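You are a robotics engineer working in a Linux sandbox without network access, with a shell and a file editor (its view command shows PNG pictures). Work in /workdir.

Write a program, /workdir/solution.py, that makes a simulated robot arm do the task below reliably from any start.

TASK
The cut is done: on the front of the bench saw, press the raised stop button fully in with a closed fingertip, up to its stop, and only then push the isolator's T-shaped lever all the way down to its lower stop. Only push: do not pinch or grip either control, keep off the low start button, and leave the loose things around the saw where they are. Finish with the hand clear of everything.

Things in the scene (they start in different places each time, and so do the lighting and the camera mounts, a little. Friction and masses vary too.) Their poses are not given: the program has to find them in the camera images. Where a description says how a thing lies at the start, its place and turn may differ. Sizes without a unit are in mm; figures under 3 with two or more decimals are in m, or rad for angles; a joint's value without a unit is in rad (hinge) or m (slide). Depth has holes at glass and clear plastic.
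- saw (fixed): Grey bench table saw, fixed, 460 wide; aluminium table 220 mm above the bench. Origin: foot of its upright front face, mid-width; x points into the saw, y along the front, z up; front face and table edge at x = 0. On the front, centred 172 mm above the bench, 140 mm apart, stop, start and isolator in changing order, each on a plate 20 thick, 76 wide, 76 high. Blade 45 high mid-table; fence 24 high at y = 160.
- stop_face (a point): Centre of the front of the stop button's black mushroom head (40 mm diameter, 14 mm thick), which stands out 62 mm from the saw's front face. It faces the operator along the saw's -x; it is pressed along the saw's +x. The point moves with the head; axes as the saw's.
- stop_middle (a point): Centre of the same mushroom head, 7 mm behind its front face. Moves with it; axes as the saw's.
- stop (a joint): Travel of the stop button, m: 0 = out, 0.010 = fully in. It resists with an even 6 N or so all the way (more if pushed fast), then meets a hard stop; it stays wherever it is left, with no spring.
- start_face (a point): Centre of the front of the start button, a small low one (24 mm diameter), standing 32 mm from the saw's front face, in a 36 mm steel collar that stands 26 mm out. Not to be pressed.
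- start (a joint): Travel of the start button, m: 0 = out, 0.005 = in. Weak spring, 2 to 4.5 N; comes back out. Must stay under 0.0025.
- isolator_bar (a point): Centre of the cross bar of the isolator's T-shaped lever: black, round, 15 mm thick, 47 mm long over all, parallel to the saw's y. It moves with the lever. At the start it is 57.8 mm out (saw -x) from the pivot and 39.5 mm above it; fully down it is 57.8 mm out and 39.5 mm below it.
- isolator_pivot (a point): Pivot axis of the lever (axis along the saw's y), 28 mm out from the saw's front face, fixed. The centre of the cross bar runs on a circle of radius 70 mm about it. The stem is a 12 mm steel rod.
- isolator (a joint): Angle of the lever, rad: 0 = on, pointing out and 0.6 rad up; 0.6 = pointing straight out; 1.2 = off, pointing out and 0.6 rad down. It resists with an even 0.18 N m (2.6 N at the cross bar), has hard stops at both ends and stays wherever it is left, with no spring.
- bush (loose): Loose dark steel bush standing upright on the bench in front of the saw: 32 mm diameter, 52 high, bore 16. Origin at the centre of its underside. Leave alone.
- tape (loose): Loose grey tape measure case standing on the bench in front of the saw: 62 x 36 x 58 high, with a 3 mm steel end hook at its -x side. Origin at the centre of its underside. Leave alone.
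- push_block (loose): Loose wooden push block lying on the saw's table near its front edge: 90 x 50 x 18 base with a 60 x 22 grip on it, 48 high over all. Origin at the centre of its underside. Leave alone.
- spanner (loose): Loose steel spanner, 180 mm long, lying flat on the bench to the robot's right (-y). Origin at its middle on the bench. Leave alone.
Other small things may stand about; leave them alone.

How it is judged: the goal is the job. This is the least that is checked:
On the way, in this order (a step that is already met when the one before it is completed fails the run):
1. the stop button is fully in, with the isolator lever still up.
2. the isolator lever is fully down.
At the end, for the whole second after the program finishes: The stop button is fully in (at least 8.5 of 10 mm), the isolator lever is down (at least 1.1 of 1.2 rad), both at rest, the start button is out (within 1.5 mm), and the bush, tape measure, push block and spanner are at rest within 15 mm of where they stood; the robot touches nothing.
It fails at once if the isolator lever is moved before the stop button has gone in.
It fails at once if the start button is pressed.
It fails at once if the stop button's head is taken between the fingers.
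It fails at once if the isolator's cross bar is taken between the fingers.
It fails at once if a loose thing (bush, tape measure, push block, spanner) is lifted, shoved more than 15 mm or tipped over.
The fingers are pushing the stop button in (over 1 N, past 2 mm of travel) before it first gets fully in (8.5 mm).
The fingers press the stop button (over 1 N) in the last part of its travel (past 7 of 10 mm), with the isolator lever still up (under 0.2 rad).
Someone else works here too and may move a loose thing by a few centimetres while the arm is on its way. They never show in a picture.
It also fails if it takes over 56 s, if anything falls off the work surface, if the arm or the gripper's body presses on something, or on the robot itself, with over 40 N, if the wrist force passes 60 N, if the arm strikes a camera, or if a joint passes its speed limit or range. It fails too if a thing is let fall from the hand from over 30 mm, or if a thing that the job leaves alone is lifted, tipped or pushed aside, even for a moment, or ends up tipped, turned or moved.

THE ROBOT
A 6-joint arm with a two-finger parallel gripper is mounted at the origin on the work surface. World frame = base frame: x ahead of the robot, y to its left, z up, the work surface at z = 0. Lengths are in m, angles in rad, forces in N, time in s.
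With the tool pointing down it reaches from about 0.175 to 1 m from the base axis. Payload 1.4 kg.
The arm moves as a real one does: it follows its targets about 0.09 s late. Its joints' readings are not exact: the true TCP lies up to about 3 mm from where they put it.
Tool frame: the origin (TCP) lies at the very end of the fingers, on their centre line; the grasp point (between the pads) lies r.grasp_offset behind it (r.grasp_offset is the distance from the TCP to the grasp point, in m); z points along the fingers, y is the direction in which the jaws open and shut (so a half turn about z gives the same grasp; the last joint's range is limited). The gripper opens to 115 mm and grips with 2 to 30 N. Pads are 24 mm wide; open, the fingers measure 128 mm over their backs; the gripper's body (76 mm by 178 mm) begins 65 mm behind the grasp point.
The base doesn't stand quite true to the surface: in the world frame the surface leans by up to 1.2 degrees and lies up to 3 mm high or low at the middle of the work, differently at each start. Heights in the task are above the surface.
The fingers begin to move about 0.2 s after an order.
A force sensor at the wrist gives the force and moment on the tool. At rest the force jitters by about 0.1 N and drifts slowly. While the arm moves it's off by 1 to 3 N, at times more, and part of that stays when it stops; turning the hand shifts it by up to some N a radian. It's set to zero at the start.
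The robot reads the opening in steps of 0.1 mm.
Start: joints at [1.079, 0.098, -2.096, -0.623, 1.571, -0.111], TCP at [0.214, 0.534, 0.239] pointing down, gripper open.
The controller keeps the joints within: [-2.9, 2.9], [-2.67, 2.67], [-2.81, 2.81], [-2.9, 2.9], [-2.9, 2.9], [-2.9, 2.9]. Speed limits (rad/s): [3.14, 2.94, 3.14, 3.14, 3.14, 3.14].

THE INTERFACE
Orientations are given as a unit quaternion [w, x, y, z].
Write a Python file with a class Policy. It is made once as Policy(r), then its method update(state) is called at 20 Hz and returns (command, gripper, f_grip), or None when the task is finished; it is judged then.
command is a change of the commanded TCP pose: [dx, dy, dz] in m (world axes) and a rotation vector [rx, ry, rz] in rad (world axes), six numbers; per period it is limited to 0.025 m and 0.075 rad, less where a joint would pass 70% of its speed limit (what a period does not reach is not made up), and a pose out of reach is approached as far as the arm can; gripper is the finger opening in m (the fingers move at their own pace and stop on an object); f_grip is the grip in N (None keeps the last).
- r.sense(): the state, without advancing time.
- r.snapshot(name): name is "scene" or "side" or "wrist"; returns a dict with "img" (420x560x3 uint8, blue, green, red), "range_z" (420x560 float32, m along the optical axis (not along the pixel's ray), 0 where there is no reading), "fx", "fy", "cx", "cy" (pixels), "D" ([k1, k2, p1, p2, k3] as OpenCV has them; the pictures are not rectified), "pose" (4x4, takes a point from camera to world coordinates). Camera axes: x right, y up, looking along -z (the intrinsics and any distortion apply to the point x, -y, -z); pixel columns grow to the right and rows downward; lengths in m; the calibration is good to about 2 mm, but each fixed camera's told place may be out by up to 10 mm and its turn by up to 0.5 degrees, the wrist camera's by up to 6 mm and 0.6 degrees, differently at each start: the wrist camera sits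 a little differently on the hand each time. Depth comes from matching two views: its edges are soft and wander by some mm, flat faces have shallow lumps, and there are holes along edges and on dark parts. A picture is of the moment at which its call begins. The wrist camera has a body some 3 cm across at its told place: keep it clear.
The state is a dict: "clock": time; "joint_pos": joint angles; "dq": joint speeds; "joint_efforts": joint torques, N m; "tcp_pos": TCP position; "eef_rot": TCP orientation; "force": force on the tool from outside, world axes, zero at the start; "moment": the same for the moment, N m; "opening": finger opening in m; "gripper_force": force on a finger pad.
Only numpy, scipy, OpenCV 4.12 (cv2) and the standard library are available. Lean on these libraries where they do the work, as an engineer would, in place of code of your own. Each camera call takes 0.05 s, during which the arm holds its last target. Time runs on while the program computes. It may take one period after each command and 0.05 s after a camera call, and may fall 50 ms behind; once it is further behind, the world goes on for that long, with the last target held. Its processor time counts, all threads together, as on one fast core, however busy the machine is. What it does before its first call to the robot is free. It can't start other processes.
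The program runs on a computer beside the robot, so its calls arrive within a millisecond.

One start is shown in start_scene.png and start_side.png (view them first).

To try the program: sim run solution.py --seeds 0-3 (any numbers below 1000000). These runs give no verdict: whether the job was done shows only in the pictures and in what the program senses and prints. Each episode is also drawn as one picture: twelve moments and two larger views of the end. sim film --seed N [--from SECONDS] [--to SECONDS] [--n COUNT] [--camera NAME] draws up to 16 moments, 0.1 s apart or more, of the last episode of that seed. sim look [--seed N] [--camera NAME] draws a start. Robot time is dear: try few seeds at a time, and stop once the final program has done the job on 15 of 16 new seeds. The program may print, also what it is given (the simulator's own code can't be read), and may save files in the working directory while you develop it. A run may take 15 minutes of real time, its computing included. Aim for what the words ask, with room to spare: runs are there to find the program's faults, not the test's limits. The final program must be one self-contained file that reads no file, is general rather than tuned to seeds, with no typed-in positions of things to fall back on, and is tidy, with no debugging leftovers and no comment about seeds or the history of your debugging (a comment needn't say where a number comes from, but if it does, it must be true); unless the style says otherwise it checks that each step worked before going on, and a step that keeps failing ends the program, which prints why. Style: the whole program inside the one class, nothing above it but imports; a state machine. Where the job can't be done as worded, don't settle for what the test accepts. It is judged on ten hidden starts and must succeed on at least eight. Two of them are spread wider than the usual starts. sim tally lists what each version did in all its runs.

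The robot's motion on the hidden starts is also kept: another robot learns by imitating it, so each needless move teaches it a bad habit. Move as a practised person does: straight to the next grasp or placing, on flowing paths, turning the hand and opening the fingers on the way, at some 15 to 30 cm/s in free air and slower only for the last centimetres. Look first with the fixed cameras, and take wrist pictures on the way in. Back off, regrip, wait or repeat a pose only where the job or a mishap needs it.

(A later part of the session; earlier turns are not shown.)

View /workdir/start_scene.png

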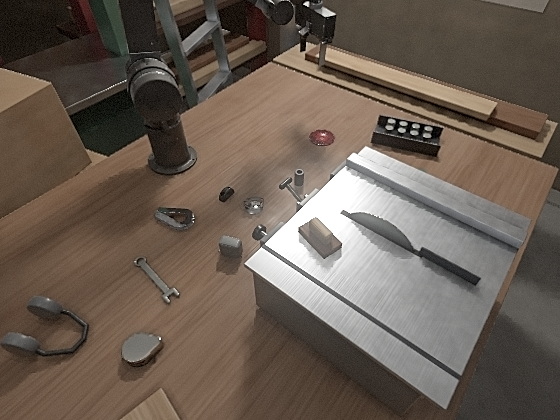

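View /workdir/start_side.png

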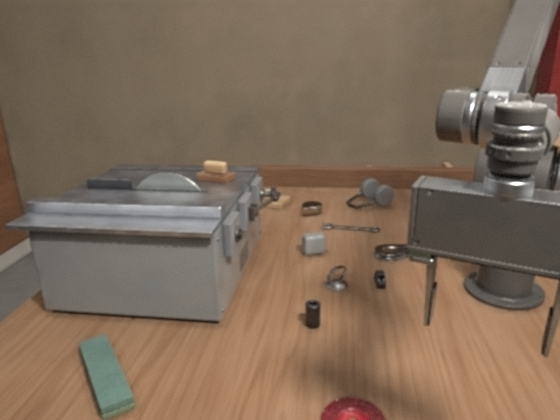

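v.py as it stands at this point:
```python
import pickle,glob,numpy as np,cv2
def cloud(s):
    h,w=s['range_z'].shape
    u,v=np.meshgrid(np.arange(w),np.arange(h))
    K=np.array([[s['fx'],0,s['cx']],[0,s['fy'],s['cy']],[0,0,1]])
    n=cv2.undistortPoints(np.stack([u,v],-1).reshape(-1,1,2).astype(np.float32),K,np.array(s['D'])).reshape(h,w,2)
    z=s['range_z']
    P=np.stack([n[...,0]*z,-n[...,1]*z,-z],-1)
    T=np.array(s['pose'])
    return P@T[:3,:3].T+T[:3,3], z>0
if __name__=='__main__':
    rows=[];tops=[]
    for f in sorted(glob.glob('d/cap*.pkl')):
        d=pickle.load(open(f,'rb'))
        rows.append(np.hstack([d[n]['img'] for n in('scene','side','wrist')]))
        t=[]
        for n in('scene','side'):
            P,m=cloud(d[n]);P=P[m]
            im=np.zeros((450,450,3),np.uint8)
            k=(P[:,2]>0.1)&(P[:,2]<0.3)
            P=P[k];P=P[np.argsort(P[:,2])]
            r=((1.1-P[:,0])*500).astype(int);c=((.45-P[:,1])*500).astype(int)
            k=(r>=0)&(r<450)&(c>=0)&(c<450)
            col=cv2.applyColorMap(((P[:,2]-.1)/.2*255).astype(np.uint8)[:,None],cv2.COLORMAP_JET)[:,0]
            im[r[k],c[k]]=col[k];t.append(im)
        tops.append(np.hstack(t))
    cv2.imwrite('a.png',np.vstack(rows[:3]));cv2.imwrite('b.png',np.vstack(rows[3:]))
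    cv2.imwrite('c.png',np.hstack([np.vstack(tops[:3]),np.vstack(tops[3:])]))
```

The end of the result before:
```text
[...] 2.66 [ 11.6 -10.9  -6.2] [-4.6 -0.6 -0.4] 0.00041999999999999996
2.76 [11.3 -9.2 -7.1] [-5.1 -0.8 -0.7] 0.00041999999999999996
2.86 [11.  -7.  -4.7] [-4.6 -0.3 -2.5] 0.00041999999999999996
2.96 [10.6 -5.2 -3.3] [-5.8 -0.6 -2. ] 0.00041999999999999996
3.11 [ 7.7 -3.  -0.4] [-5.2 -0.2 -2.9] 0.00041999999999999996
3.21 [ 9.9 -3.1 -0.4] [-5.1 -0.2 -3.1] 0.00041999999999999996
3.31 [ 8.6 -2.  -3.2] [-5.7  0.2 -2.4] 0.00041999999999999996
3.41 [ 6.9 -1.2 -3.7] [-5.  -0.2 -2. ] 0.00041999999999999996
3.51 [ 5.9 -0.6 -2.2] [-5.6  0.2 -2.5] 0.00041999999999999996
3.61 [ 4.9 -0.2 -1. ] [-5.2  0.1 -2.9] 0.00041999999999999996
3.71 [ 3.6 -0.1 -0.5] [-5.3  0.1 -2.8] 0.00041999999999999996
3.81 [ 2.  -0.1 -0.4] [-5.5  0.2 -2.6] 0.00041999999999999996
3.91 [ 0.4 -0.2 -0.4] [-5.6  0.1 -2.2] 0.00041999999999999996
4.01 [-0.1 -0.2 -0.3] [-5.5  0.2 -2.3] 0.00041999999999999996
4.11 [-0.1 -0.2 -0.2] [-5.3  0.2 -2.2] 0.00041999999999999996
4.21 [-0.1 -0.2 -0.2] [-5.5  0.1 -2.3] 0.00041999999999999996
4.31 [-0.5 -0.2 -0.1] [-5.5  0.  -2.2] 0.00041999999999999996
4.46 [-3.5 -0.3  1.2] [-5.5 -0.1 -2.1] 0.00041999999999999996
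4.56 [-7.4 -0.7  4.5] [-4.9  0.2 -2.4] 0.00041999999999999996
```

```bash
cd /workdir; cat > k2.py <<'E'
import numpy as np
for z in(.175,.14,.22):
  for t in(.35,.5,.6,.7,.8):
    o=[]
    for x in(.36,.4,.44,.48,.52):
        r=x-.212*np.sin(t);r=np.sqrt(r*r-.064**2)-.168*np.cos(t);h=z+.212*np.cos(t)-.168*np.sin(t)
        D=np.hypot(r,h-.277);q3=np.arccos((D*D-.4344**2-.4439**2)/2/.4344/.4439)
        o.append('%.2f(r%.2f h%.2f)'%(q3,r,h))
    print(z,t,*o)
E
python k2.py
cat > p3.py <<'E'
from v import *
from scipy.spatial.transform import Rotation as Rot
rows=[]
def plot(L,ax,ay,cx,cy,sc=4000):
    im=np.zeros((400,400,3),np.uint8)
    im[::40]=50;im[:,::40]=50
    c=((L[:,ax]-cx)*sc+200).astype(int);r=(200-(L[:,ay]-cy)*sc).astype(int);k=(c>=0)&(c<400)&(r>=0)&(r<400)
    im[r[k],c[k]]=255;im[200,:]=(0,0,200);im[:,200]=(0,0,200);return im
for f in sorted(glob.glob('d/ex*.pkl')):
    d=pickle.load(open(f,'rb'));row=[]
    s,st=d['pics'][2];P,m=cloud(s);L=(P[m]-d['o'])@d['R'];L=L[abs(L[:,1]-d['ys'])<.03]
    row+=[plot(L,0,2,-.042,.182),plot(L[L[:,0]<-.045],1,2,d['ys'],.172)]
    s,st=d['pics'][4];P,m=cloud(s);L=(P[m]-d['o'])@d['R'];L=L[abs(L[:,1]-d['yb'])<.03]
    row+=[plot(L,0,2,-.0858,.2115)]
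    s,st=d['pics'][3];P,m=cloud(s);s,st=d['pics'][5];P,m=cloud(s);L=(P[m]-st['tcp_pos'])@Rot.from_quat(np.roll(st['eef_rot'],-1)).as_matrix();L=L[abs(L[:,1])<.03]
    row+=[plot(L,0,2,0,0),plot(L[L[:,2]<.01],1,2,0,0)]
    rows.append(np.hstack(row))
cv2.imwrite('a.png',np.vstack(rows))
E
python p3.py
```

View /workdir/a.png

```text
0.175 0.35 2.85(r0.12 h0.32) 2.76(r0.16 h0.32) 2.66(r0.20 h0.32) 2.57(r0.24 h0.32) 2.47(r0.28 h0.32)
0.175 0.5 2.91(r0.10 h0.28) 2.81(r0.14 h0.28) 2.72(r0.18 h0.28) 2.62(r0.23 h0.28) 2.53(r0.27 h0.28)
0.175 0.6 2.92(r0.09 h0.26) 2.83(r0.13 h0.26) 2.74(r0.18 h0.26) 2.64(r0.22 h0.26) 2.55(r0.26 h0.26)
0.175 0.7 2.92(r0.09 h0.23) 2.83(r0.13 h0.23) 2.74(r0.17 h0.23) 2.65(r0.21 h0.23) 2.55(r0.25 h0.23)
0.175 0.8 2.89(r0.08 h0.20) 2.81(r0.12 h0.20) 2.73(r0.16 h0.20) 2.64(r0.20 h0.20) 2.55(r0.25 h0.20)
0.14 0.35 2.86(r0.12 h0.28) 2.77(r0.16 h0.28) 2.67(r0.20 h0.28) 2.58(r0.24 h0.28) 2.48(r0.28 h0.28)
0.14 0.5 2.90(r0.10 h0.25) 2.81(r0.14 h0.25) 2.71(r0.18 h0.25) 2.62(r0.23 h0.25) 2.52(r0.27 h0.25)
0.14 0.6 2.89(r0.09 h0.22) 2.81(r0.13 h0.22) 2.72(r0.18 h0.22) 2.63(r0.22 h0.22) 2.53(r0.26 h0.22)
0.14 0.7 2.87(r0.09 h0.19) 2.79(r0.13 h0.19) 2.71(r0.17 h0.19) 2.62(r0.21 h0.19) 2.53(r0.25 h0.19)
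0.14 0.8 2.83(r0.08 h0.17) 2.77(r0.12 h0.17) 2.69(r0.16 h0.17) 2.61(r0.20 h0.17) 2.52(r0.25 h0.17)
0.22 0.35 2.80(r0.12 h0.36) 2.72(r0.16 h0.36) 2.63(r0.20 h0.36) 2.54(r0.24 h0.36) 2.45(r0.28 h0.36)
0.22 0.5 2.88(r0.10 h0.33) 2.79(r0.14 h0.33) 2.70(r0.18 h0.33) 2.61(r0.23 h0.33) 2.52(r0.27 h0.33)
0.22 0.6 2.92(r0.09 h0.30) 2.83(r0.13 h0.30) 2.74(r0.18 h0.30) 2.64(r0.22 h0.30) 2.55(r0.26 h0.30)
0.22 0.7 2.95(r0.09 h0.27) 2.85(r0.13 h0.27) 2.76(r0.17 h0.27) 2.66(r0.21 h0.27) 2.57(r0.25 h0.27)
0.22 0.8 2.95(r0.08 h0.25) 2.85(r0.12 h0.25) 2.76(r0.16 h0.25) 2.67(r0.20 h0.25) 2.57(r0.25 h0.25)
```

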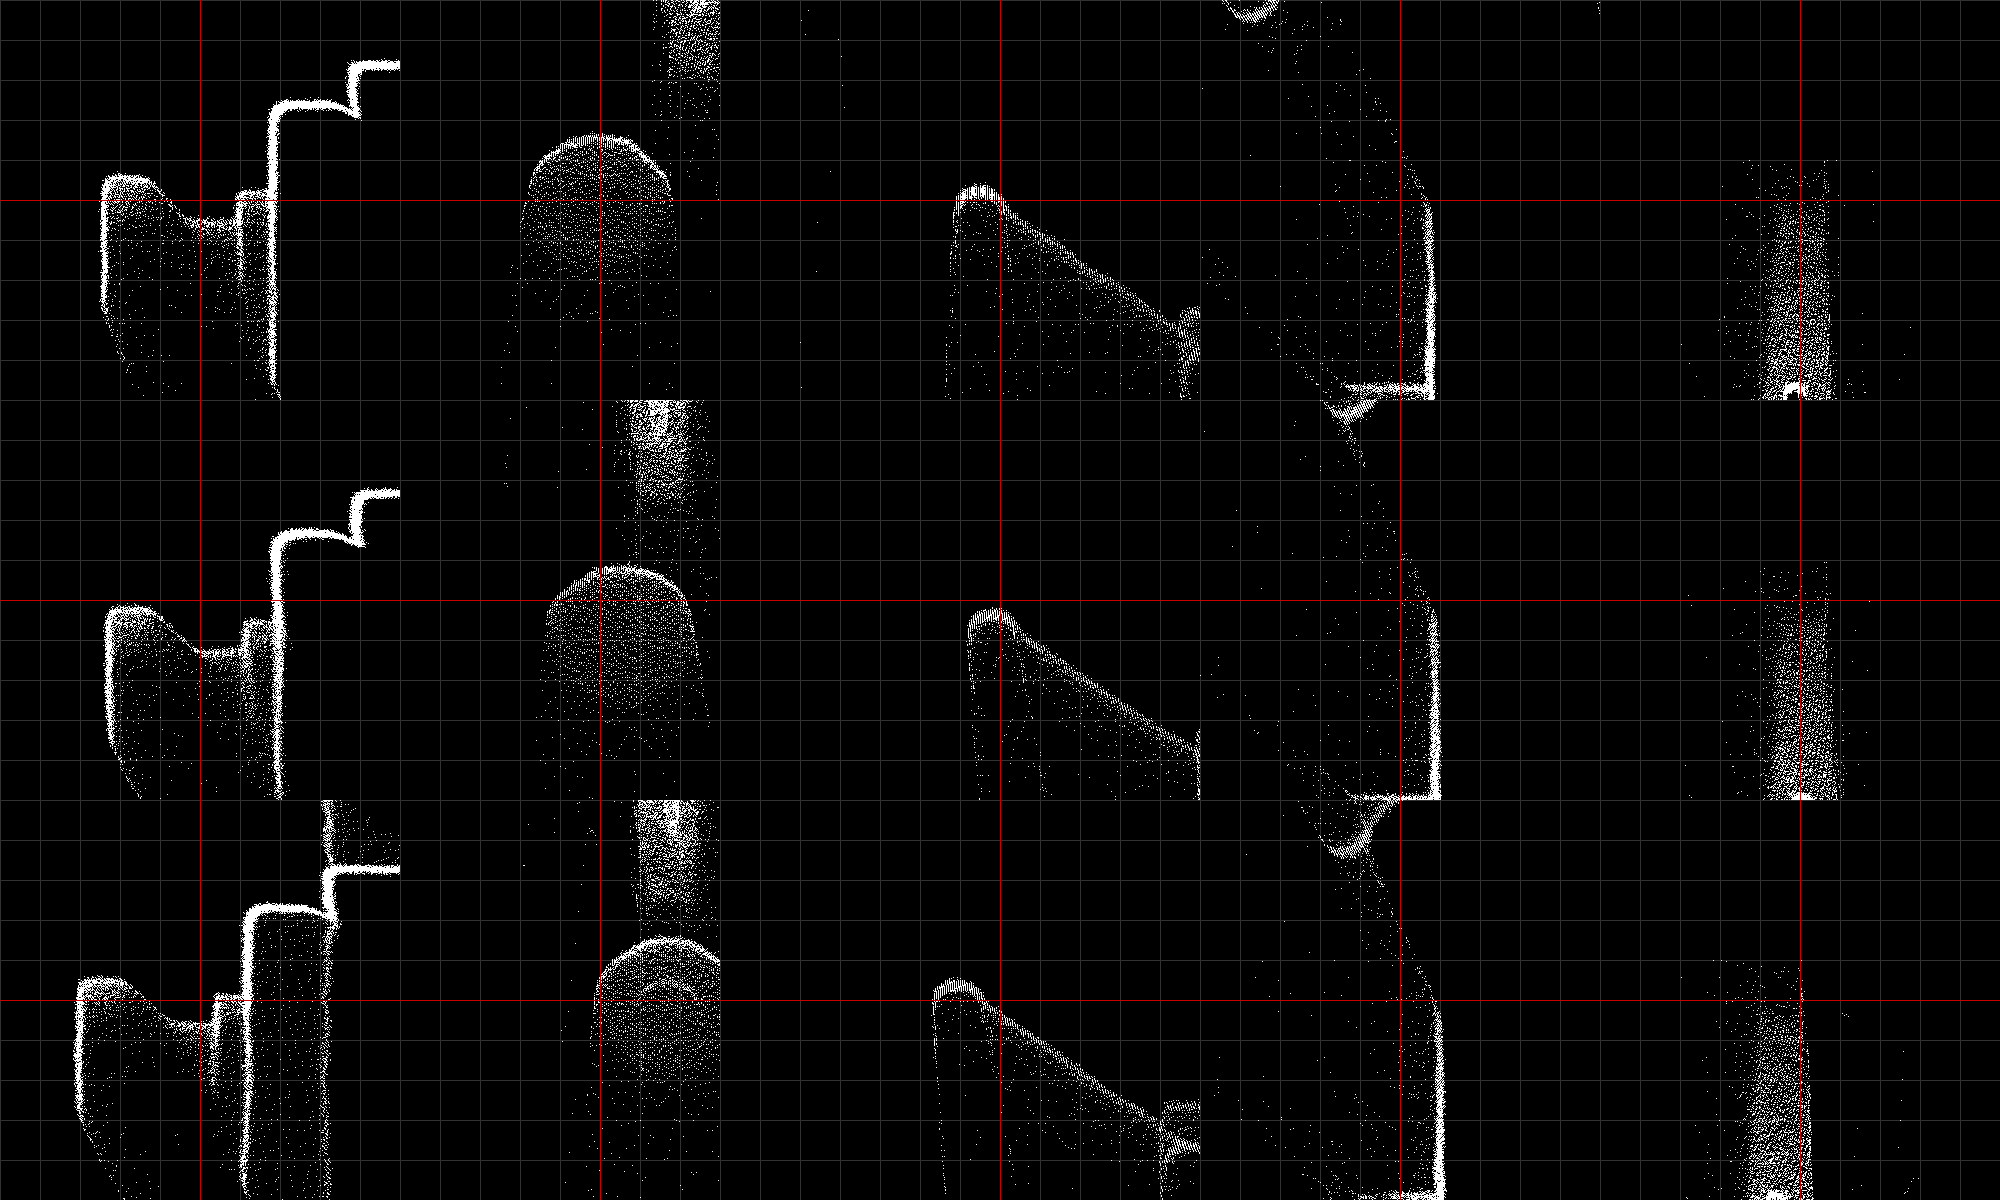

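```bash
cd /workdir; cat > p4.py <<'E'
from v import *
from scipy.spatial.transform import Rotation as Rot
def clean(s):
    P,m=cloud(s);z=s['range_z'];k=np.ones((3,3),np.uint8)
    return P[m&(cv2.morphologyEx(z,cv2.MORPH_GRADIENT,k)<.005)]
def tool(P,st): return (P-st['tcp_pos'])@Rot.from_quat(np.roll(st['eef_rot'],-1)).as_matrix()
for f in sorted(glob.glob('d/ex*.pkl')):
    d=pickle.load(open(f,'rb'))
    for s,st in d['pics']:
        L=tool(clean(s),st);F=L[(abs(L[:,1])<.025)&(abs(L[:,0]-.009)<.012)&(L[:,2]>-.035)&(L[:,2]<.012)]
        x=np.median(F[:,0]);G=F[abs(F[:,0]-x)<.002]
        print((tool(np.array(s['pose'])[:3,3],st)*1e3).round(1),len(G),round(x*1e3,1),(np.percentile(G[:,1],[3,97]).mean()*1e3).round(1),(np.percentile(G[:,2],[98])*1e3).round(1))
for f in sorted(glob.glob('d/cap*.pkl')):
    d=pickle.load(open(f,'rb'));L=tool(clean(d['wrist']),d['st'])
    o=[]
    for sg in(1,-1):
        F=L[(abs(L[:,1]-sg*.062)<.015)&(abs(L[:,0])<.025)&(L[:,2]>-.035)&(L[:,2]<.012)]
        o+=[np.percentile(F[:,0],[2,90]),np.percentile(F[:,2],[99])]
    print((np.concatenate(o)*1e3).round(1))
E
python p4.py
```

```text
[  83.2   10.1 -149. ] 1419 7.5 -0.3 [-3.7]
[  83.2   10.1 -149. ] 1479 7.7 -0.5 [-4.2]
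[  83.2   10.1 -149. ] 1443 7.5 -0.2 [-4.2]
[  83.2   10.1 -149. ] 1610 7.2 -0.2 [8.9]
[  83.2   10.1 -149. ] 1412 7.6 -0.3 [-4.1]
[  83.2   10.1 -149. ] 1352 7.7 -0.2 [-4.3]
[  83.2   10.1 -149. ] 1294 8.8 0.6 [-6.9]
[  83.2   10.1 -149. ] 1297 8.9 0.7 [-7.]
[  83.2   10.1 -149. ] 1272 8.7 0.8 [-7.]
[  83.2   10.1 -149. ] 1283 8.7 0.7 [-6.9]
[  83.2   10.1 -149. ] 1262 8.7 0.7 [-6.7]
[  83.2   10.1 -149. ] 1186 8.8 0.8 [-6.5]
[  83.2   10.1 -149. ] 1298 9.9 -4.8 [-6.]
[  83.2   10.1 -149. ] 1323 9.7 -5.0 [-6.]
[  83.2   10.1 -149. ] 1333 9.8 -4.8 [-5.9]
[  83.2   10.1 -149. ] 1318 9.8 -5.1 [-6.2]
[  83.2   10.1 -149. ] 1331 9.9 -5.0 [-6.1]
[  83.2   10.1 -149. ] 1339 9.9 -4.8 [-5.4]
[-10.5   7.6  -3.9 -11.8   8.   -3.5]
[-5.4 12.7 -6.9 -6.9 12.7 -6.8]
[-8.  10.3 -6.4 -9.8  9.8 -5.5]
[ -9.3   9.3  -5.8 -10.6   8.7  -6.8]
[-2.7 16.4 -3.1 -2.8 16.7 -2.2]
[-4.7 14.  -1.5 -6.6 12.9 -0.7]
```

```bash
cd /workdir; cat > solution.py <<'E'
from collections import deque
from itertools import permutations

import cv2
import numpy as np
from scipy.interpolate import BPoly, interp1d
from scipy.spatial.transform import Rotation


class Policy:
    """Switch off a bench saw: press the stop button in, then push the isolator lever down.

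    States: survey -> go_to_stop -> press_stop -> go_to_lever -> push_lever -> withdraw.
    A step that fails its check is tried again; one that keeps failing leads to give_up.

    Planning is done in the saw's frame. A pose is [x, y, z, yaw, tilt, roll]; with all angles
    zero the fingers point down, the wrist camera faces the saw and the jaws lie along its front.
    A positive tilt swings the fingertips toward the saw.
    """

    DT = 0.05
    GRIP = 20.0
    MAX_TRIES = 3

    # The saw.
    TABLE_HEIGHT = 0.220
    SAW_WIDTH = 0.460
    SLOTS = (-0.140, 0.0, 0.140)
    CONTROL_HEIGHT = 0.172
    PLATE_OUT = 0.020
    STOP_OUT = 0.062
    STOP_RADIUS = 0.020
    STOP_TRAVEL = 0.010
    PIVOT_OUT = 0.028
    LEVER_LENGTH = 0.070
    LEVER_TRAVEL = 1.2
    BAR_RADIUS = 0.0075
    BAR_LENGTH = 0.047

    # The closed fingertip: half its width, and how far short of the TCP its flank ends in depth.
    TIP_HALF_WIDTH = 0.010
    TIP_UNSEEN = 0.0045

    # Tilts of the hand.
    STOP_TILT = 0.80
    LEVER_TILTS = (0.20, 0.50)

    # Speeds and acceleration.
    FREE_SPEED = 0.28
    NEAR_SPEED = 0.20
    LEVER_SPEED = 0.10
    TOUCH_SPEED = 0.03
    SEAT_SPEED = 0.012
    ACCEL = 0.6

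    # Forces that tell a hard stop from a control's own resistance, and a collision in free air.
    STOP_SEATED = 15.0
    LEVER_SEATED = 11.0
    BUMP = 20.0

    def __init__(self, r):
        cv2.setNumThreads(1)
        self.r = r
        self.state = self.survey
        self.tries = {}
        self.rays = {}
        self.origin = self.axes = None      # the saw's frame in the world
        self.stop_face = self.pivot = None  # the controls in the saw's frame
        self.lever_angle = 0.0
        self.pose = None                    # commanded pose
        self.sent = deque(maxlen=2)         # the latest commanded poses, oldest first
        self.speed = 0.0
        self.sighted = False

    def update(self, state):
        """Run the machine: a state returns a command, or nothing if it only handed over."""
        self.now = state
        while self.state is not None:
            command = self.state()
            if command is not None:
                return command, 0.0, self.GRIP
        return None

    # ------------------------------------------------------------------ states

    def survey(self):
        """Find the saw and the order of its controls with the fixed scene camera."""
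        cloud, valid = self.cloud("scene", 1)
        if self.find_saw(cloud[::2, ::2], valid[::2, ::2]) and self.find_order(cloud[valid]):
            self.pose = self.measured_pose()
            self.plan_to_stop()
        elif self.may_retry("survey"):
            return np.zeros(6)
        else:
            print("Giving up: the saw and its controls were not found in the scene picture.")
            self.state = None

    def go_to_stop(self):
        """Sweep in front of the stop button, correcting the aim from a wrist picture."""
        if not self.sighted and self.remaining() < 0.085:
            self.sight(self.find_stop, self.press_start, "the stop button")
        if self.state == self.go_to_stop:
            return self.travel(self.plan_press)

    def press_stop(self):
        """Push along the button's axis until it meets its hard stop."""
        depth = self.measured_pose()[0] - self.press_pose(0.0)[0]
        seated = (self.force_zero - self.force())[0] > self.STOP_SEATED
        if seated and abs(depth - self.STOP_TRAVEL) < 0.005:
            self.plan_to_lever()
        elif seated or self.remaining() <= 0:
            self.retry(self.plan_stop_again, "the stop button did not seat where it should")
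        else:
            return self.advance()

    def go_to_lever(self):
        """Arc over to just above the cross bar, correcting the aim from a wrist picture."""
        if not self.sighted and self.remaining() < 0.10:
            self.sight(self.find_pivot, self.push_start, "the isolator's cross bar")
        if self.state == self.go_to_lever:
            return self.travel(self.plan_push)

    def push_lever(self):
        """Follow the cross bar's circle down until the lever meets its lower stop."""
        load = np.linalg.norm(self.force() - self.force_zero)
        if load > self.LEVER_SEATED or self.remaining() <= 0:
            self.plan_withdrawal(self.withdraw)
        else:
            return self.advance()

    def withdraw(self):
        """Lift clear, then check in a wrist picture that the lever is down."""
        if self.remaining() > 0:
            return self.advance()
        bar = self.find_bar(self.wrist_points())
        if bar is None:
            if self.may_retry("final look"):
                return np.zeros(6)
            print("Giving up: the lever cannot be seen, so its position is unconfirmed.")
            self.state = None
            return None
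        arm = bar - self.pivot
        self.lever_angle = self.LEVER_TRAVEL / 2 - np.arctan2(arm[2], -arm[0])
        if self.lever_angle > self.LEVER_TRAVEL - 0.08:
            print("Done: the stop button is in and the isolator is down.")
            self.state = None
        else:
            self.retry(self.plan_lever_again, "the isolator lever did not go fully down")

    def give_up(self):
        """Back away from the saw and end."""
        if self.remaining() > 0:
            return self.advance()
        self.state = None

    # ------------------------------------------------------------- transitions

    def may_retry(self, step):
        self.tries[step] = self.tries.get(step, 0) + 1
        return self.tries[step] < self.MAX_TRIES

    def retry(self, plan, reason):
        if self.may_retry(reason):
            print(f"Trying again: {reason}.")
            plan()
        else:
            self.abort(reason)

    def abort(self, reason):
        print(f"Giving up: {reason}.")
        self.plan_withdrawal(self.give_up)

    def sight(self, find, goal, name):
        """Locate a control with the wrist camera and bend the rest of the path onto it."""
        before = goal()
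        self.sighted = find(self.wrist_points())
        if self.sighted:
            self.bend_path(goal() - before)
        elif not self.may_retry(name):
            self.abort(f"{name} was not found in the wrist pictures")

    def travel(self, plan_next):
        """One period of a move in free air; plan_next takes over at its end."""
        if np.linalg.norm(self.now["force"]) > self.BUMP and self.progress > 0.02:
            self.abort("the hand ran into something")
        elif self.remaining() > 0:
            self.make_up_lost_motion()
            return self.advance()
        else:
            self.force_zero = self.force()
            plan_next()

    # ---------------------------------------------------------------- planning

    def press_pose(self, depth):
        """Pose with the fingertip's leading edge mid-button, depth past its face."""
        t = self.STOP_TILT
        edge = self.TIP_HALF_WIDTH * np.array([np.cos(t), 0.0, np.sin(t)])
        return np.r_[self.stop_face + [depth, 0.0, 0.0] - edge, 0.0, t, 0.0]

    def press_start(self):
        return self.press_pose(-0.008)

    def bar_offset(self, angle):
        """The cross bar's centre relative to the pivot."""
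        rise = self.LEVER_TRAVEL / 2 - angle
        return self.LEVER_LENGTH * np.array([-np.cos(rise), 0.0, np.sin(rise)])

    def push_pose(self, angle):
        """Pose with the end of the fingers on top of the cross bar at this lever angle."""
        t = np.interp(angle, (0.0, self.LEVER_TRAVEL), self.LEVER_TILTS)
        lift = self.BAR_RADIUS * np.array([-np.sin(t), 0.0, np.cos(t)])
        return np.r_[self.pivot + self.bar_offset(angle) + lift, 0.0, t, 0.0]

    def push_start(self):
        return self.push_pose(self.lever_angle - 0.12)

    def plan_to_stop(self):
        """The path stays above the lever, and tilts late so that the elbow need not fold up."""
        start, goal = self.pose, self.press_start()
        passing = np.array([-0.10, 0.6 * goal[1] + 0.4 * start[1], 0.29, 0.0, 0.15, 0.0])
        self.plan_curve(self.go_to_stop, self.FREE_SPEED, self.TOUCH_SPEED,
                        [0.6 * start + 0.4 * passing, passing,
                         goal + [-0.035, 0.02, 0.10, 0.0, -0.25, 0.0],
                         goal + [-0.045, 0.0, 0.005, 0.0, 0.0, 0.0], goal])

    def plan_stop_again(self):
        goal = self.press_start()
        away = goal + [-0.06, 0.0, 0.05, 0.0, 0.0, 0.0]
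        self.speed = 0.0
        self.plan_curve(self.go_to_stop, self.NEAR_SPEED, self.TOUCH_SPEED,
                        [self.pose + [-0.05, 0.0, 0.0, 0.0, 0.0, 0.0], away, away,
                         goal + [-0.04, 0.0, 0.0, 0.0, 0.0, 0.0], goal])

    def plan_press(self):
        depths = np.linspace(-0.008, self.STOP_TRAVEL + 0.008, 27)
        speeds = np.interp(depths, (0.003, 0.007), (self.TOUCH_SPEED, self.SEAT_SPEED))
        self.set_path(self.press_stop, [self.press_pose(d) for d in depths], speeds)

    def plan_to_lever(self):
        start, goal = self.pose, self.push_start()
        side = np.sign(goal[1] - start[1])
        self.speed = 0.0
        self.plan_curve(self.go_to_lever, self.NEAR_SPEED, 2 * self.TOUCH_SPEED,
                        [start + [-0.05, 0.0, 0.02, 0.0, -0.1, 0.0],
                         np.r_[goal[0] - 0.02, start[1] + 0.03 * side, goal[2] + 0.05, 0.0, 0.4, 0.0],
                         goal + [-0.01, -0.02 * side, 0.05, 0.0, 0.0, 0.0],
                         goal + [0.005, 0.0, 0.035, 0.0, 0.0, 0.0], goal])

    def plan_lever_again(self):
        goal = self.push_start()
        above = goal + [-0.02, 0.0, 0.05, 0.0, 0.0, 0.0]
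        self.plan_curve(self.go_to_lever, self.NEAR_SPEED, 2 * self.TOUCH_SPEED,
                        [np.r_[self.pose[:2], above[2:]], above,
                         goal + [0.0, 0.0, 0.03, 0.0, 0.0, 0.0], goal])

    def plan_push(self):
        angles = np.linspace(self.lever_angle - 0.12, self.LEVER_TRAVEL + 0.15, 60)
        speeds = np.interp(angles, (self.LEVER_TRAVEL - 0.30, self.LEVER_TRAVEL - 0.06),
                           (self.LEVER_SPEED, self.SEAT_SPEED))
        self.set_path(self.push_lever, [self.push_pose(a) for a in angles], speeds)

    def plan_withdrawal(self, state):
        self.speed = 0.0
        self.plan_curve(state, self.NEAR_SPEED, self.SEAT_SPEED,
                        [self.pose + [-0.015, 0.0, 0.02, 0.0, 0.0, 0.0],
                         np.r_[self.pose[:3] + [-0.04, 0.0, 0.06], self.pose[3], 0.35, self.pose[5]]])

    # ------------------------------------------------------------------ motion

    def plan_curve(self, state, speed, end_speed, controls):
        """Enter a state with a Bezier curve that starts at the commanded pose."""
        curve = BPoly(np.array([self.pose, *controls])[:, None, :], [0.0, 1.0])
        speeds = np.r_[np.full(99, speed), end_speed]
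        self.set_path(state, curve(np.linspace(0.0, 1.0, 100)), speeds)
        self.sighted = False

    def set_path(self, state, poses, speeds):
        """Enter a state with a path and its speed limits, lowered to leave room for braking."""
        self.state = state
        self.poses = np.array(poses)
        steps = np.diff(self.poses, axis=0)
        lengths = np.hypot(np.linalg.norm(steps[:, :3], axis=1),
                           0.1 * np.linalg.norm(steps[:, 3:], axis=1))
        self.stations = np.r_[0.0, np.cumsum(lengths)]
        reserve = np.square(speeds) + 2 * self.ACCEL * self.stations
        self.limits = np.sqrt(np.minimum.accumulate(reserve[::-1])[::-1]
                              - 2 * self.ACCEL * self.stations)
        self.progress = 0.0

    def bend_path(self, shift):
        """Move the end of the path, blending the change in smoothly."""
        u = np.clip((self.stations - self.progress) / (0.8 * self.remaining() + 1e-9), 0.0, 1.0)
        u[-1] = 1.0
        self.poses += np.outer(u * u * (3 - 2 * u), shift)

    def remaining(self):
        return self.stations[-1] - self.progress

    def advance(self):
        """The command that moves one period along the path."""
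        ahead = self.progress + 0.5 * self.speed * self.DT
        self.speed = min(self.speed + self.ACCEL * self.DT,
                         np.interp(ahead, self.stations, self.limits))
        self.progress = min(self.progress + self.speed * self.DT, self.stations[-1])
        pose = interp1d(self.stations, self.poses, axis=0)(self.progress)
        turn = self.orientation(pose) * self.orientation(self.pose).inv()
        command = np.r_[self.axes @ (pose[:3] - self.pose[:3]), turn.as_rotvec()]
        self.pose = pose
        self.sent.append(pose)
        return command

    def make_up_lost_motion(self):
        """The controller drops what a joint limit forbids: notice it from the arm falling behind."""
        if len(self.sent) == self.sent.maxlen:
            error = self.measured_pose() - self.sent[0]
            slack = (0.002 + self.speed * self.DT) * np.array([1, 1, 1, 10, 10, 10])
            self.pose = self.pose + 0.3 * (error - np.clip(error, -slack, slack))

    def orientation(self, pose):
        yaw, tilt, roll = pose[3:]
        return Rotation.from_matrix(self.axes) * Rotation.from_euler("ZYX", [yaw, -tilt, roll + np.pi])

    def tool_rotation(self):
        return Rotation.from_quat(np.roll(self.now["eef_rot"], -1))

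    def measured_pose(self):
        local = Rotation.from_matrix(self.axes).inv() * self.tool_rotation()
        yaw, pitch, roll = (local * Rotation.from_euler("x", np.pi)).as_euler("ZYX")
        return np.r_[(self.now["tcp_pos"] - self.origin) @ self.axes, yaw, -pitch, roll]

    def force(self):
        return self.now["force"] @ self.axes

    # -------------------------------------------------------------- perception

    def cloud(self, camera, stride, max_step=None):
        """World points of a new picture, and which are valid; max_step drops blurred edges."""
        shot = self.r.snapshot(camera)
        depth = shot["range_z"]
        valid = depth > 0
        if max_step:
            valid &= cv2.morphologyEx(depth, cv2.MORPH_GRADIENT, np.ones((3, 3), np.uint8)) < max_step
        depth, valid = depth[::stride, ::stride], valid[::stride, ::stride]
        if camera not in self.rays:
            matrix = np.array([[shot["fx"], 0, shot["cx"]], [0, shot["fy"], shot["cy"]], [0, 0, 1]])
            rows, cols = np.indices(depth.shape, np.float32) * stride
            flat = cv2.undistortPoints(np.dstack([cols, rows]).reshape(-1, 1, 2), matrix,
                                       np.array(shot["D"], float)).reshape(*depth.shape, 2)
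            self.rays[camera] = np.dstack([flat[..., 0], -flat[..., 1], -np.ones_like(depth)])
        return cv2.transform(self.rays[camera] * depth[..., None], np.array(shot["pose"])[:3]), valid

    @staticmethod
    def to_frame(points, origin, axes):
        return cv2.transform(points[None], np.c_[axes.T, -origin @ axes])[0]

    @staticmethod
    def in_box(points, centre, half):
        return points[(np.abs(points - centre) < half).all(axis=1)]

    def find_saw(self, cloud, valid):
        """Set the saw's frame from its table, the largest level patch at table height."""
        band = valid & (np.abs(cloud[..., 2] - self.TABLE_HEIGHT) < 0.035)
        band &= np.hypot(cloud[..., 0], cloud[..., 1]) < 1.3
        count, labels, stats, _ = cv2.connectedComponentsWithStats(band.astype(np.uint8))
        if count < 2:
            return False
        patch = labels == 1 + np.argmax(stats[1:, cv2.CC_STAT_AREA])
        points = cloud[patch]
        design = np.c_[points[:, :2], np.ones(len(points))]
        level = np.abs(points[:, 2] - np.median(points[:, 2])) < 0.02
        for tolerance in (0.010, 0.006, 0.004, 0.004):
            plane = np.linalg.lstsq(design[level], points[level, 2], rcond=None)[0]
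            level = np.abs(design @ plane - points[:, 2]) < tolerance
        top = np.zeros(patch.shape, np.uint8)
        top[patch] = level
        points = cloud[cv2.morphologyEx(top, cv2.MORPH_OPEN, np.ones((2, 2), np.uint8), anchor=(0, 0)) > 0]
        if len(points) < 1000:
            return False

        yaw = np.radians((cv2.minAreaRect(points[:, :2].copy())[2] + 45) % 90 - 45)
        upright, _ = Rotation.align_vectors([[-plane[0], -plane[1], 1.0]], [[0.0, 0.0, 1.0]])
        self.axes = (upright * Rotation.from_euler("z", yaw)).as_matrix()
        low, middle, high = np.percentile(points @ self.axes, (0.2, 50, 99.8), axis=0)
        self.origin = self.axes @ [low[0], (low[1] + high[1]) / 2, middle[2] - self.TABLE_HEIGHT]
        return abs(high[1] - low[1] - self.SAW_WIDTH) < 0.07

    def find_order(self, points):
        """Give the stop and the lever the slots where something stands out as far as they do."""
        points = self.to_frame(points, self.origin, self.axes)
        points = self.in_box(points, (-0.07, 0.0, 0.2), (0.05, 0.2, 0.05))
        faces = [np.array([-self.STOP_OUT, y, self.CONTROL_HEIGHT]) for y in self.SLOTS]
        pivots = [np.array([-self.PIVOT_OUT, y, self.CONTROL_HEIGHT]) for y in self.SLOTS]
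        heads = [len(self.in_box(points, f + [0.007, 0.0, 0.008], (0.015, 0.03, 0.022))) for f in faces]
        bars = [len(self.in_box(points, p + self.bar_offset(0.0), (0.018, 0.035, 0.018))) for p in pivots]
        stop, lever = max(permutations(range(3), 2), key=lambda s: heads[s[0]] * (0.5 + bars[s[1]]))
        self.stop_face, self.pivot = faces[stop], pivots[lever]
        return heads[stop] >= 10 and heads[lever] + bars[lever] >= 5

    def wrist_points(self):
        """Wrist camera points in the saw's frame, without the hand.

        The closed fingertip is in the picture: where it appears shows the camera's mounting error.
        """
        cloud, valid = self.cloud("wrist", 2, max_step=0.005)
        tool = self.tool_rotation().as_matrix()
        points = self.to_frame(cloud[valid], self.now["tcp_pos"], tool)
        flank = self.in_box(points, (self.TIP_HALF_WIDTH, 0.0, -0.014), (0.012, 0.025, 0.021))
        if len(flank) > 50:
            x = np.median(flank[:, 0])
            flank = flank[np.abs(flank[:, 0] - x) < 0.002]
            points = points - np.float32([x - self.TIP_HALF_WIDTH,
                                          np.percentile(flank[:, 1], (3, 97)).mean(),
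                                          np.percentile(flank[:, 2], 98) + self.TIP_UNSEEN])
        hand = (points[:, 2] < 0.008) & (np.abs(points[:, :2]) < (0.025, 0.03)).all(axis=1)
        hand |= points[:, 2] < -0.04
        return self.to_frame(points[~hand], (self.origin - self.now["tcp_pos"]) @ tool, tool.T @ self.axes)

    def outermost(self, points, thickness, width):
        """The part that stands out furthest, as (points, mid y, top z), if it has this width."""
        if len(points) < 40:
            return None
        part = points[points[:, 0] < np.sort(points[:, 0])[10] + thickness]
        left, right = np.percentile(part[:, 1], (1, 99))
        if len(part) < 40 or abs(right - left - width) > 0.012:
            return None
        return part, (left + right) / 2, np.percentile(part[:, 2], 97)

    def find_stop(self, points):
        """Locate the mushroom head; its width and its height over the plate confirm that it is one."""
        near = self.in_box(points, self.stop_face + [0.01, 0.0, 0.0], (0.05, 0.06, 0.045))
        found = self.outermost(near, 0.012, 2 * self.STOP_RADIUS)
        if found is None:
            return False
        head, y, top = found
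        face = np.array([np.percentile(head[:, 0], 15), y, top - self.STOP_RADIUS])
        plate = self.in_box(near, face + [0.04, 0.0, 0.02], (0.04, 0.035, 0.012))
        plate = plate[np.abs(plate[:, 1] - y) > self.STOP_RADIUS + 0.003]
        if len(plate) < 20:
            return False
        pressed = self.STOP_OUT - self.PLATE_OUT - (np.median(plate[:, 0]) - face[0])
        if not -0.006 < pressed < self.STOP_TRAVEL + 0.004:
            return False
        if pressed > 0.003:
            face[0] -= pressed
        self.pivot += face - self.stop_face
        self.stop_face = face
        return True

    def find_bar(self, points):
        """Centre of the lever's cross bar, or None."""
        near = self.in_box(points, self.pivot + [-0.062, 0.0, 0.0], (0.03, 0.05, 0.065))
        found = self.outermost(near, 2 * self.BAR_RADIUS, self.BAR_LENGTH)
        if found is None:
            return None
        bar, y, _ = found
        ends = bar[np.abs(bar[:, 1] - y) > 0.009]
        top = np.percentile(ends[:, 2], 95)
        return np.array([np.median(ends[ends[:, 2] > top - 0.002, 0]), y, top - self.BAR_RADIUS])

    def find_pivot(self, points):
        """Locate the lever's pivot from its cross bar."""
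        bar = self.find_bar(points)
        if bar is None:
            return False
        pivot = bar - self.bar_offset(self.lever_angle)
        if np.linalg.norm(pivot - self.pivot) > 0.02:
            return False
        self.pivot = pivot
        return True
E
cat > off.py <<'E'
import pickle,glob,time,numpy as np
from solution import Policy
class R:
    def snapshot(s,n): return s.d[n]
def ik(p,Rm):
    w2=p-.2119*Rm[:,2];r=np.hypot(*w2[:2]);q1=np.arctan2(w2[1],w2[0])-np.arcsin(.0639/r)
    yv=np.array([-np.sin(q1),np.cos(q1),0]);a=np.cross(Rm[:,2],yv);a/=np.linalg.norm(a)
    W=w2-.0639*yv-.1684*a;D=np.linalg.norm(W-[0,0,.277])
    return q1,np.arccos((D*D-.4344**2-.4439**2)/2/.4344/.4439),np.hypot(*W[:2]),np.arctan2(W[2]-.277,np.hypot(*W[:2]))
if __name__=='__main__':
  for f in sorted(glob.glob('d/cap*.pkl')):
    r=R();r.d=pickle.load(open(f,'rb'));P=Policy(r);t=time.process_time();P.update(r.d['st']);print(round(time.process_time()-t,3),P.origin.round(3),P.stop_face,P.pivot,P.pose.round(2))
  st0=r.d['st']
  for f in sorted(glob.glob('d/ex*.pkl')):
    d=pickle.load(open(f,'rb'));r=R();r.d={'scene':d['scene']};P=Policy(r);P.update(d['log'][0]);s0,p0=P.stop_face.copy(),P.pivot.copy()
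    for i,(s,st) in enumerate(d['pics']):
        P.stop_face,P.pivot=s0.copy(),p0.copy();r.d['wrist']=s;P.now=st;t=time.process_time();pts=P.wrist_points();a=P.find_stop(pts);t=time.process_time()-t;b=P.find_pivot(pts)
        print(i,round(t,3),a,((P.stop_face-s0)*1e3).round(1),b,((P.pivot-p0)*1e3).round(1))
  from scipy.spatial.transform import Rotation as Rot
  for x in(.53,.56,.68):
   for yaw in(-.2,0,.2):
    o=[]
    for ys,yb in((-.14,0),(-.14,.14),(0,.14),(.14,0),(.14,-.14)):
      P=Policy(r);P.now=st0;P.origin=np.array([x,0,0]);P.axes=Rot.from_euler('z',yaw).as_matrix();P.stop_face=np.array([-.062,ys,.172]);P.pivot=np.array([-.028,yb,.172]);P.pose=P.measured_pose()
      res=[]
      for k,pl in enumerate((P.plan_to_stop,P.plan_press,P.plan_to_lever,P.plan_push,lambda:P.plan_withdrawal(None))):
        pl();Q=[];C=[];T=[]
        while P.remaining()>0:
            T.append(np.linalg.norm(P.advance()[3:]));Q.append(ik(P.origin+P.axes@P.pose[:3],P.orientation(P.pose).as_matrix()))
            v=P.pose[:3]-P.pivot-P.bar_offset(0);v[1]=max(0,abs(v[1])-.0235);C.append(np.linalg.norm(v)-.0075 if (k==0 or v[1]>0) else 1)
        Q=np.array(Q)
        if k in(0,2,4):res.append('%.2f/%d/%d'%(Q[:,1].max(),min(C)*1e3 if k<4 else 0,len(Q)))
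      o.append(' '.join(res))
    print(x,yaw,' | '.join(o))
E
python off.py
```

```text
Traceback (most recent call last):
  File "/workdir/off.py", line 12, in <module>
    r=R();r.d=pickle.load(open(f,'rb'));P=Policy(r);t=time.process_time();P.update(r.d['st']);print(round(time.process_time()-t,3),P.origin.round(3),P.stop_face,P.pivot,P.pose.round(2))
                                                                                                                                                                         ^^^^^^^^^^^^
AttributeError: 'NoneType' object has no attribute 'round'
```

```bash
cd /workdir; cat > t.py <<'E'
from off import *
for f in sorted(glob.glob('d/cap*.pkl')):
    r=R();r.d=pickle.load(open(f,'rb'));P=Policy(r);c,v=P.cloud('scene',1);print(P.find_saw(c[::2,::2],v[::2,::2]),P.origin,P.axes[:,0]);print(P.find_order(c[v]),P.stop_face,P.pivot)
E
python t.py
```

```text
False [ 0.55114622 -0.15970965 -0.00323729] [0.99995667 0.00793264 0.00487058]
False [-0.062  0.14   0.172] [-0.028 -0.14   0.172]
False [ 0.60173194 -0.16143062 -0.00648555] [0.99286706 0.11709528 0.02244321]
False [-0.062 -0.14   0.172] [-0.028  0.     0.172]
False [ 5.33866352e-01 -5.59839952e-02  3.65585613e-04] [ 0.98338803 -0.1808535  -0.01549166]
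False [-0.062  0.14   0.172] [-0.028 -0.14   0.172]
False [ 0.58762039 -0.20729585  0.00861561] [ 0.99667739  0.08114844 -0.00700778]
False [-0.062 -0.14   0.172] [-0.028  0.     0.172]
False [ 0.64381001 -0.1569939  -0.00286047] [ 0.99987799  0.01511752 -0.00393366]
True [-0.062  0.14   0.172] [-0.028  0.     0.172]
False [ 0.57941797 -0.11340425  0.00850175] [ 0.99618172 -0.08590891 -0.01554481]
False [-0.062  0.14   0.172] [-0.028 -0.14   0.172]
```

```bash
cd /workdir; sed -i 's/self.find_saw(cloud\[::2, ::2\], valid\[::2, ::2\])/self.find_saw(cloud, valid)/; s/np.ones((2, 2), np.uint8), anchor=(0, 0))/np.ones((3, 3), np.uint8))/' solution.py; python off.py
```

```text
0.128 [ 0.564 -0.029 -0.   ] [-0.062  0.     0.172] [-0.028  0.14   0.172] [-0.35  0.57  0.23  1.19 -0.02 -0.  ]
0.11 [ 0.593  0.022 -0.006] [-0.062 -0.14   0.172] [-0.028  0.14   0.172] [-0.31  0.55  0.25  1.08 -0.01  0.02]
0.104 [0.593 0.07  0.   ] [-0.062  0.14   0.172] [-0.028  0.     0.172] [-0.38  0.47  0.23  1.17  0.   -0.02]
0.115 [0.582 0.014 0.013] [-0.062  0.     0.172] [-0.028 -0.14   0.172] [-0.33  0.55  0.21  1.1  -0.01 -0.01]
0.117 [ 0.653  0.011 -0.001] [-0.062  0.     0.172] [-0.028 -0.14   0.172] [-0.44  0.53  0.23  1.18 -0.01 -0.01]
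0.127 [0.608 0.032 0.008] [-0.062  0.14   0.172] [-0.028  0.     0.172] [-0.44  0.46  0.23  1.28  0.01 -0.01]
0 0.031 False [0. 0. 0.] True [-5.3 -1.2 -3.2]
1 0.021 True [-3.2  0.7 -2.9] True [-3.9 -3.2 -2.8]
2 0.022 True [-2.9  0.1 -2. ] False [-2.9  0.1 -2. ]
3 0.023 True [-3.6 -3.5 -1.2] False [-3.6 -3.5 -1.2]
4 0.018 True [-1.   3.  -3.2] True [-2.7 -2.3 -3.7]
5 0.019 False [0. 0. 0.] False [0. 0. 0.]
0 0.03 False [0. 0. 0.] False [0. 0. 0.]
1 0.019 True [ -0.4   8.1 -14.3] False [ -0.4   8.1 -14.3]
2 0.023 True [ -0.6   5.9 -12.6] False [ -0.6   5.9 -12.6]
3 0.02 True [ -0.7   5.3 -12.3] False [ -0.7   5.3 -12.3]
4 0.021 True [  1.2   3.8 -11.9] True [ -0.2   7.8 -12.2]
5 0.021 True [  3.7   0.9 -10.4] True [  0.3   6.  -11.1]
0 0.025 True [-10.   14.1  -8.5] False [-10.   14.1  -8.5]
1 0.014 True [-9.5 13.6 -6.2] False [-9.5 13.6 -6.2]
2 0.016 True [-9.2 11.7 -5.7] False [-9.2 11.7 -5.7]
3 0.016 True [-8.9 10.8 -5.6] False [-8.9 10.8 -5.6]
4 0.016 True [-8.4  8.9 -5.1] True [-10.2  13.9  -4.7]
5 0.014 False [0. 0. 0.] True [-9.  12.1 -3.4]
0.53 -0.2 2.83/42/63 2.76/41/28 2.73/0/15 | 2.83/91/63 2.76/35/40 2.58/0/15 | 2.76/51/55 2.71/41/28 2.58/0/15 | 2.60/117/48 2.60/41/28 2.73/0/15 | 2.60/253/48 2.63/35/40 2.76/0/15
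0.53 0 2.78/34/64 2.70/41/28 2.74/0/15 | 2.78/69/64 2.70/35/40 2.68/0/15 | 2.79/41/55 2.74/41/28 2.68/0/15 | 2.70/117/47 2.68/41/28 2.74/0/15 | 2.70/253/47 2.70/35/40 2.68/0/15
0.53 0.2 2.71/28/65 2.61/41/28 2.73/0/15 | 2.71/52/65 2.63/35/40 2.76/0/15 | 2.81/33/56 2.74/41/28 2.76/0/15 | 2.80/117/47 2.76/41/28 2.73/0/15 | 2.80/253/47 2.76/35/40 2.58/0/15
0.56 -0.2 2.76/43/63 2.69/41/28 2.66/0/15 | 2.76/96/63 2.69/35/40 2.51/0/15 | 2.69/53/56 2.64/41/28 2.51/0/15 | 2.53/117/49 2.53/41/28 2.66/0/15 | 2.53/253/49 2.56/35/40 2.70/0/15
0.56 0 2.71/35/65 2.63/41/28 2.67/0/15 | 2.71/73/65 2.64/35/40 2.61/0/15 | 2.72/42/56 2.66/41/28 2.61/0/15 | 2.64/117/48 2.62/41/28 2.67/0/15 | 2.64/253/48 2.63/35/40 2.62/0/15
0.56 0.2 2.65/29/66 2.54/41/28 2.66/0/15 | 2.65/55/66 2.56/35/40 2.70/0/15 | 2.74/34/57 2.67/41/28 2.70/0/15 | 2.74/117/48 2.69/41/28 2.66/0/15 | 2.74/253/48 2.69/35/40 2.52/0/15
0.68 -0.2 2.47/49/67 2.41/41/28 2.37/0/15 | 2.47/116/67 2.41/35/40 2.23/0/15 | 2.41/60/60 2.35/41/28 2.23/0/15 | 2.26/117/54 2.25/41/28 2.37/0/15 | 2.26/253/54 2.28/35/40 2.42/0/15
0.68 0 2.43/40/68 2.34/41/28 2.38/0/15 | 2.43/88/68 2.35/35/40 2.33/0/15 | 2.44/48/60 2.37/41/28 2.33/0/15 | 2.37/117/53 2.34/41/28 2.38/0/15 | 2.37/253/53 2.34/35/40 2.34/0/15
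0.68 0.2 2.41/32/70 2.26/41/28 2.37/0/15 | 2.41/67/70 2.28/35/40 2.42/0/15 | 2.46/38/61 2.38/41/28 2.42/0/15 | 2.47/117/52 2.41/41/28 2.37/0/15 | 2.47/253/52 2.41/35/40 2.24/0/15
```

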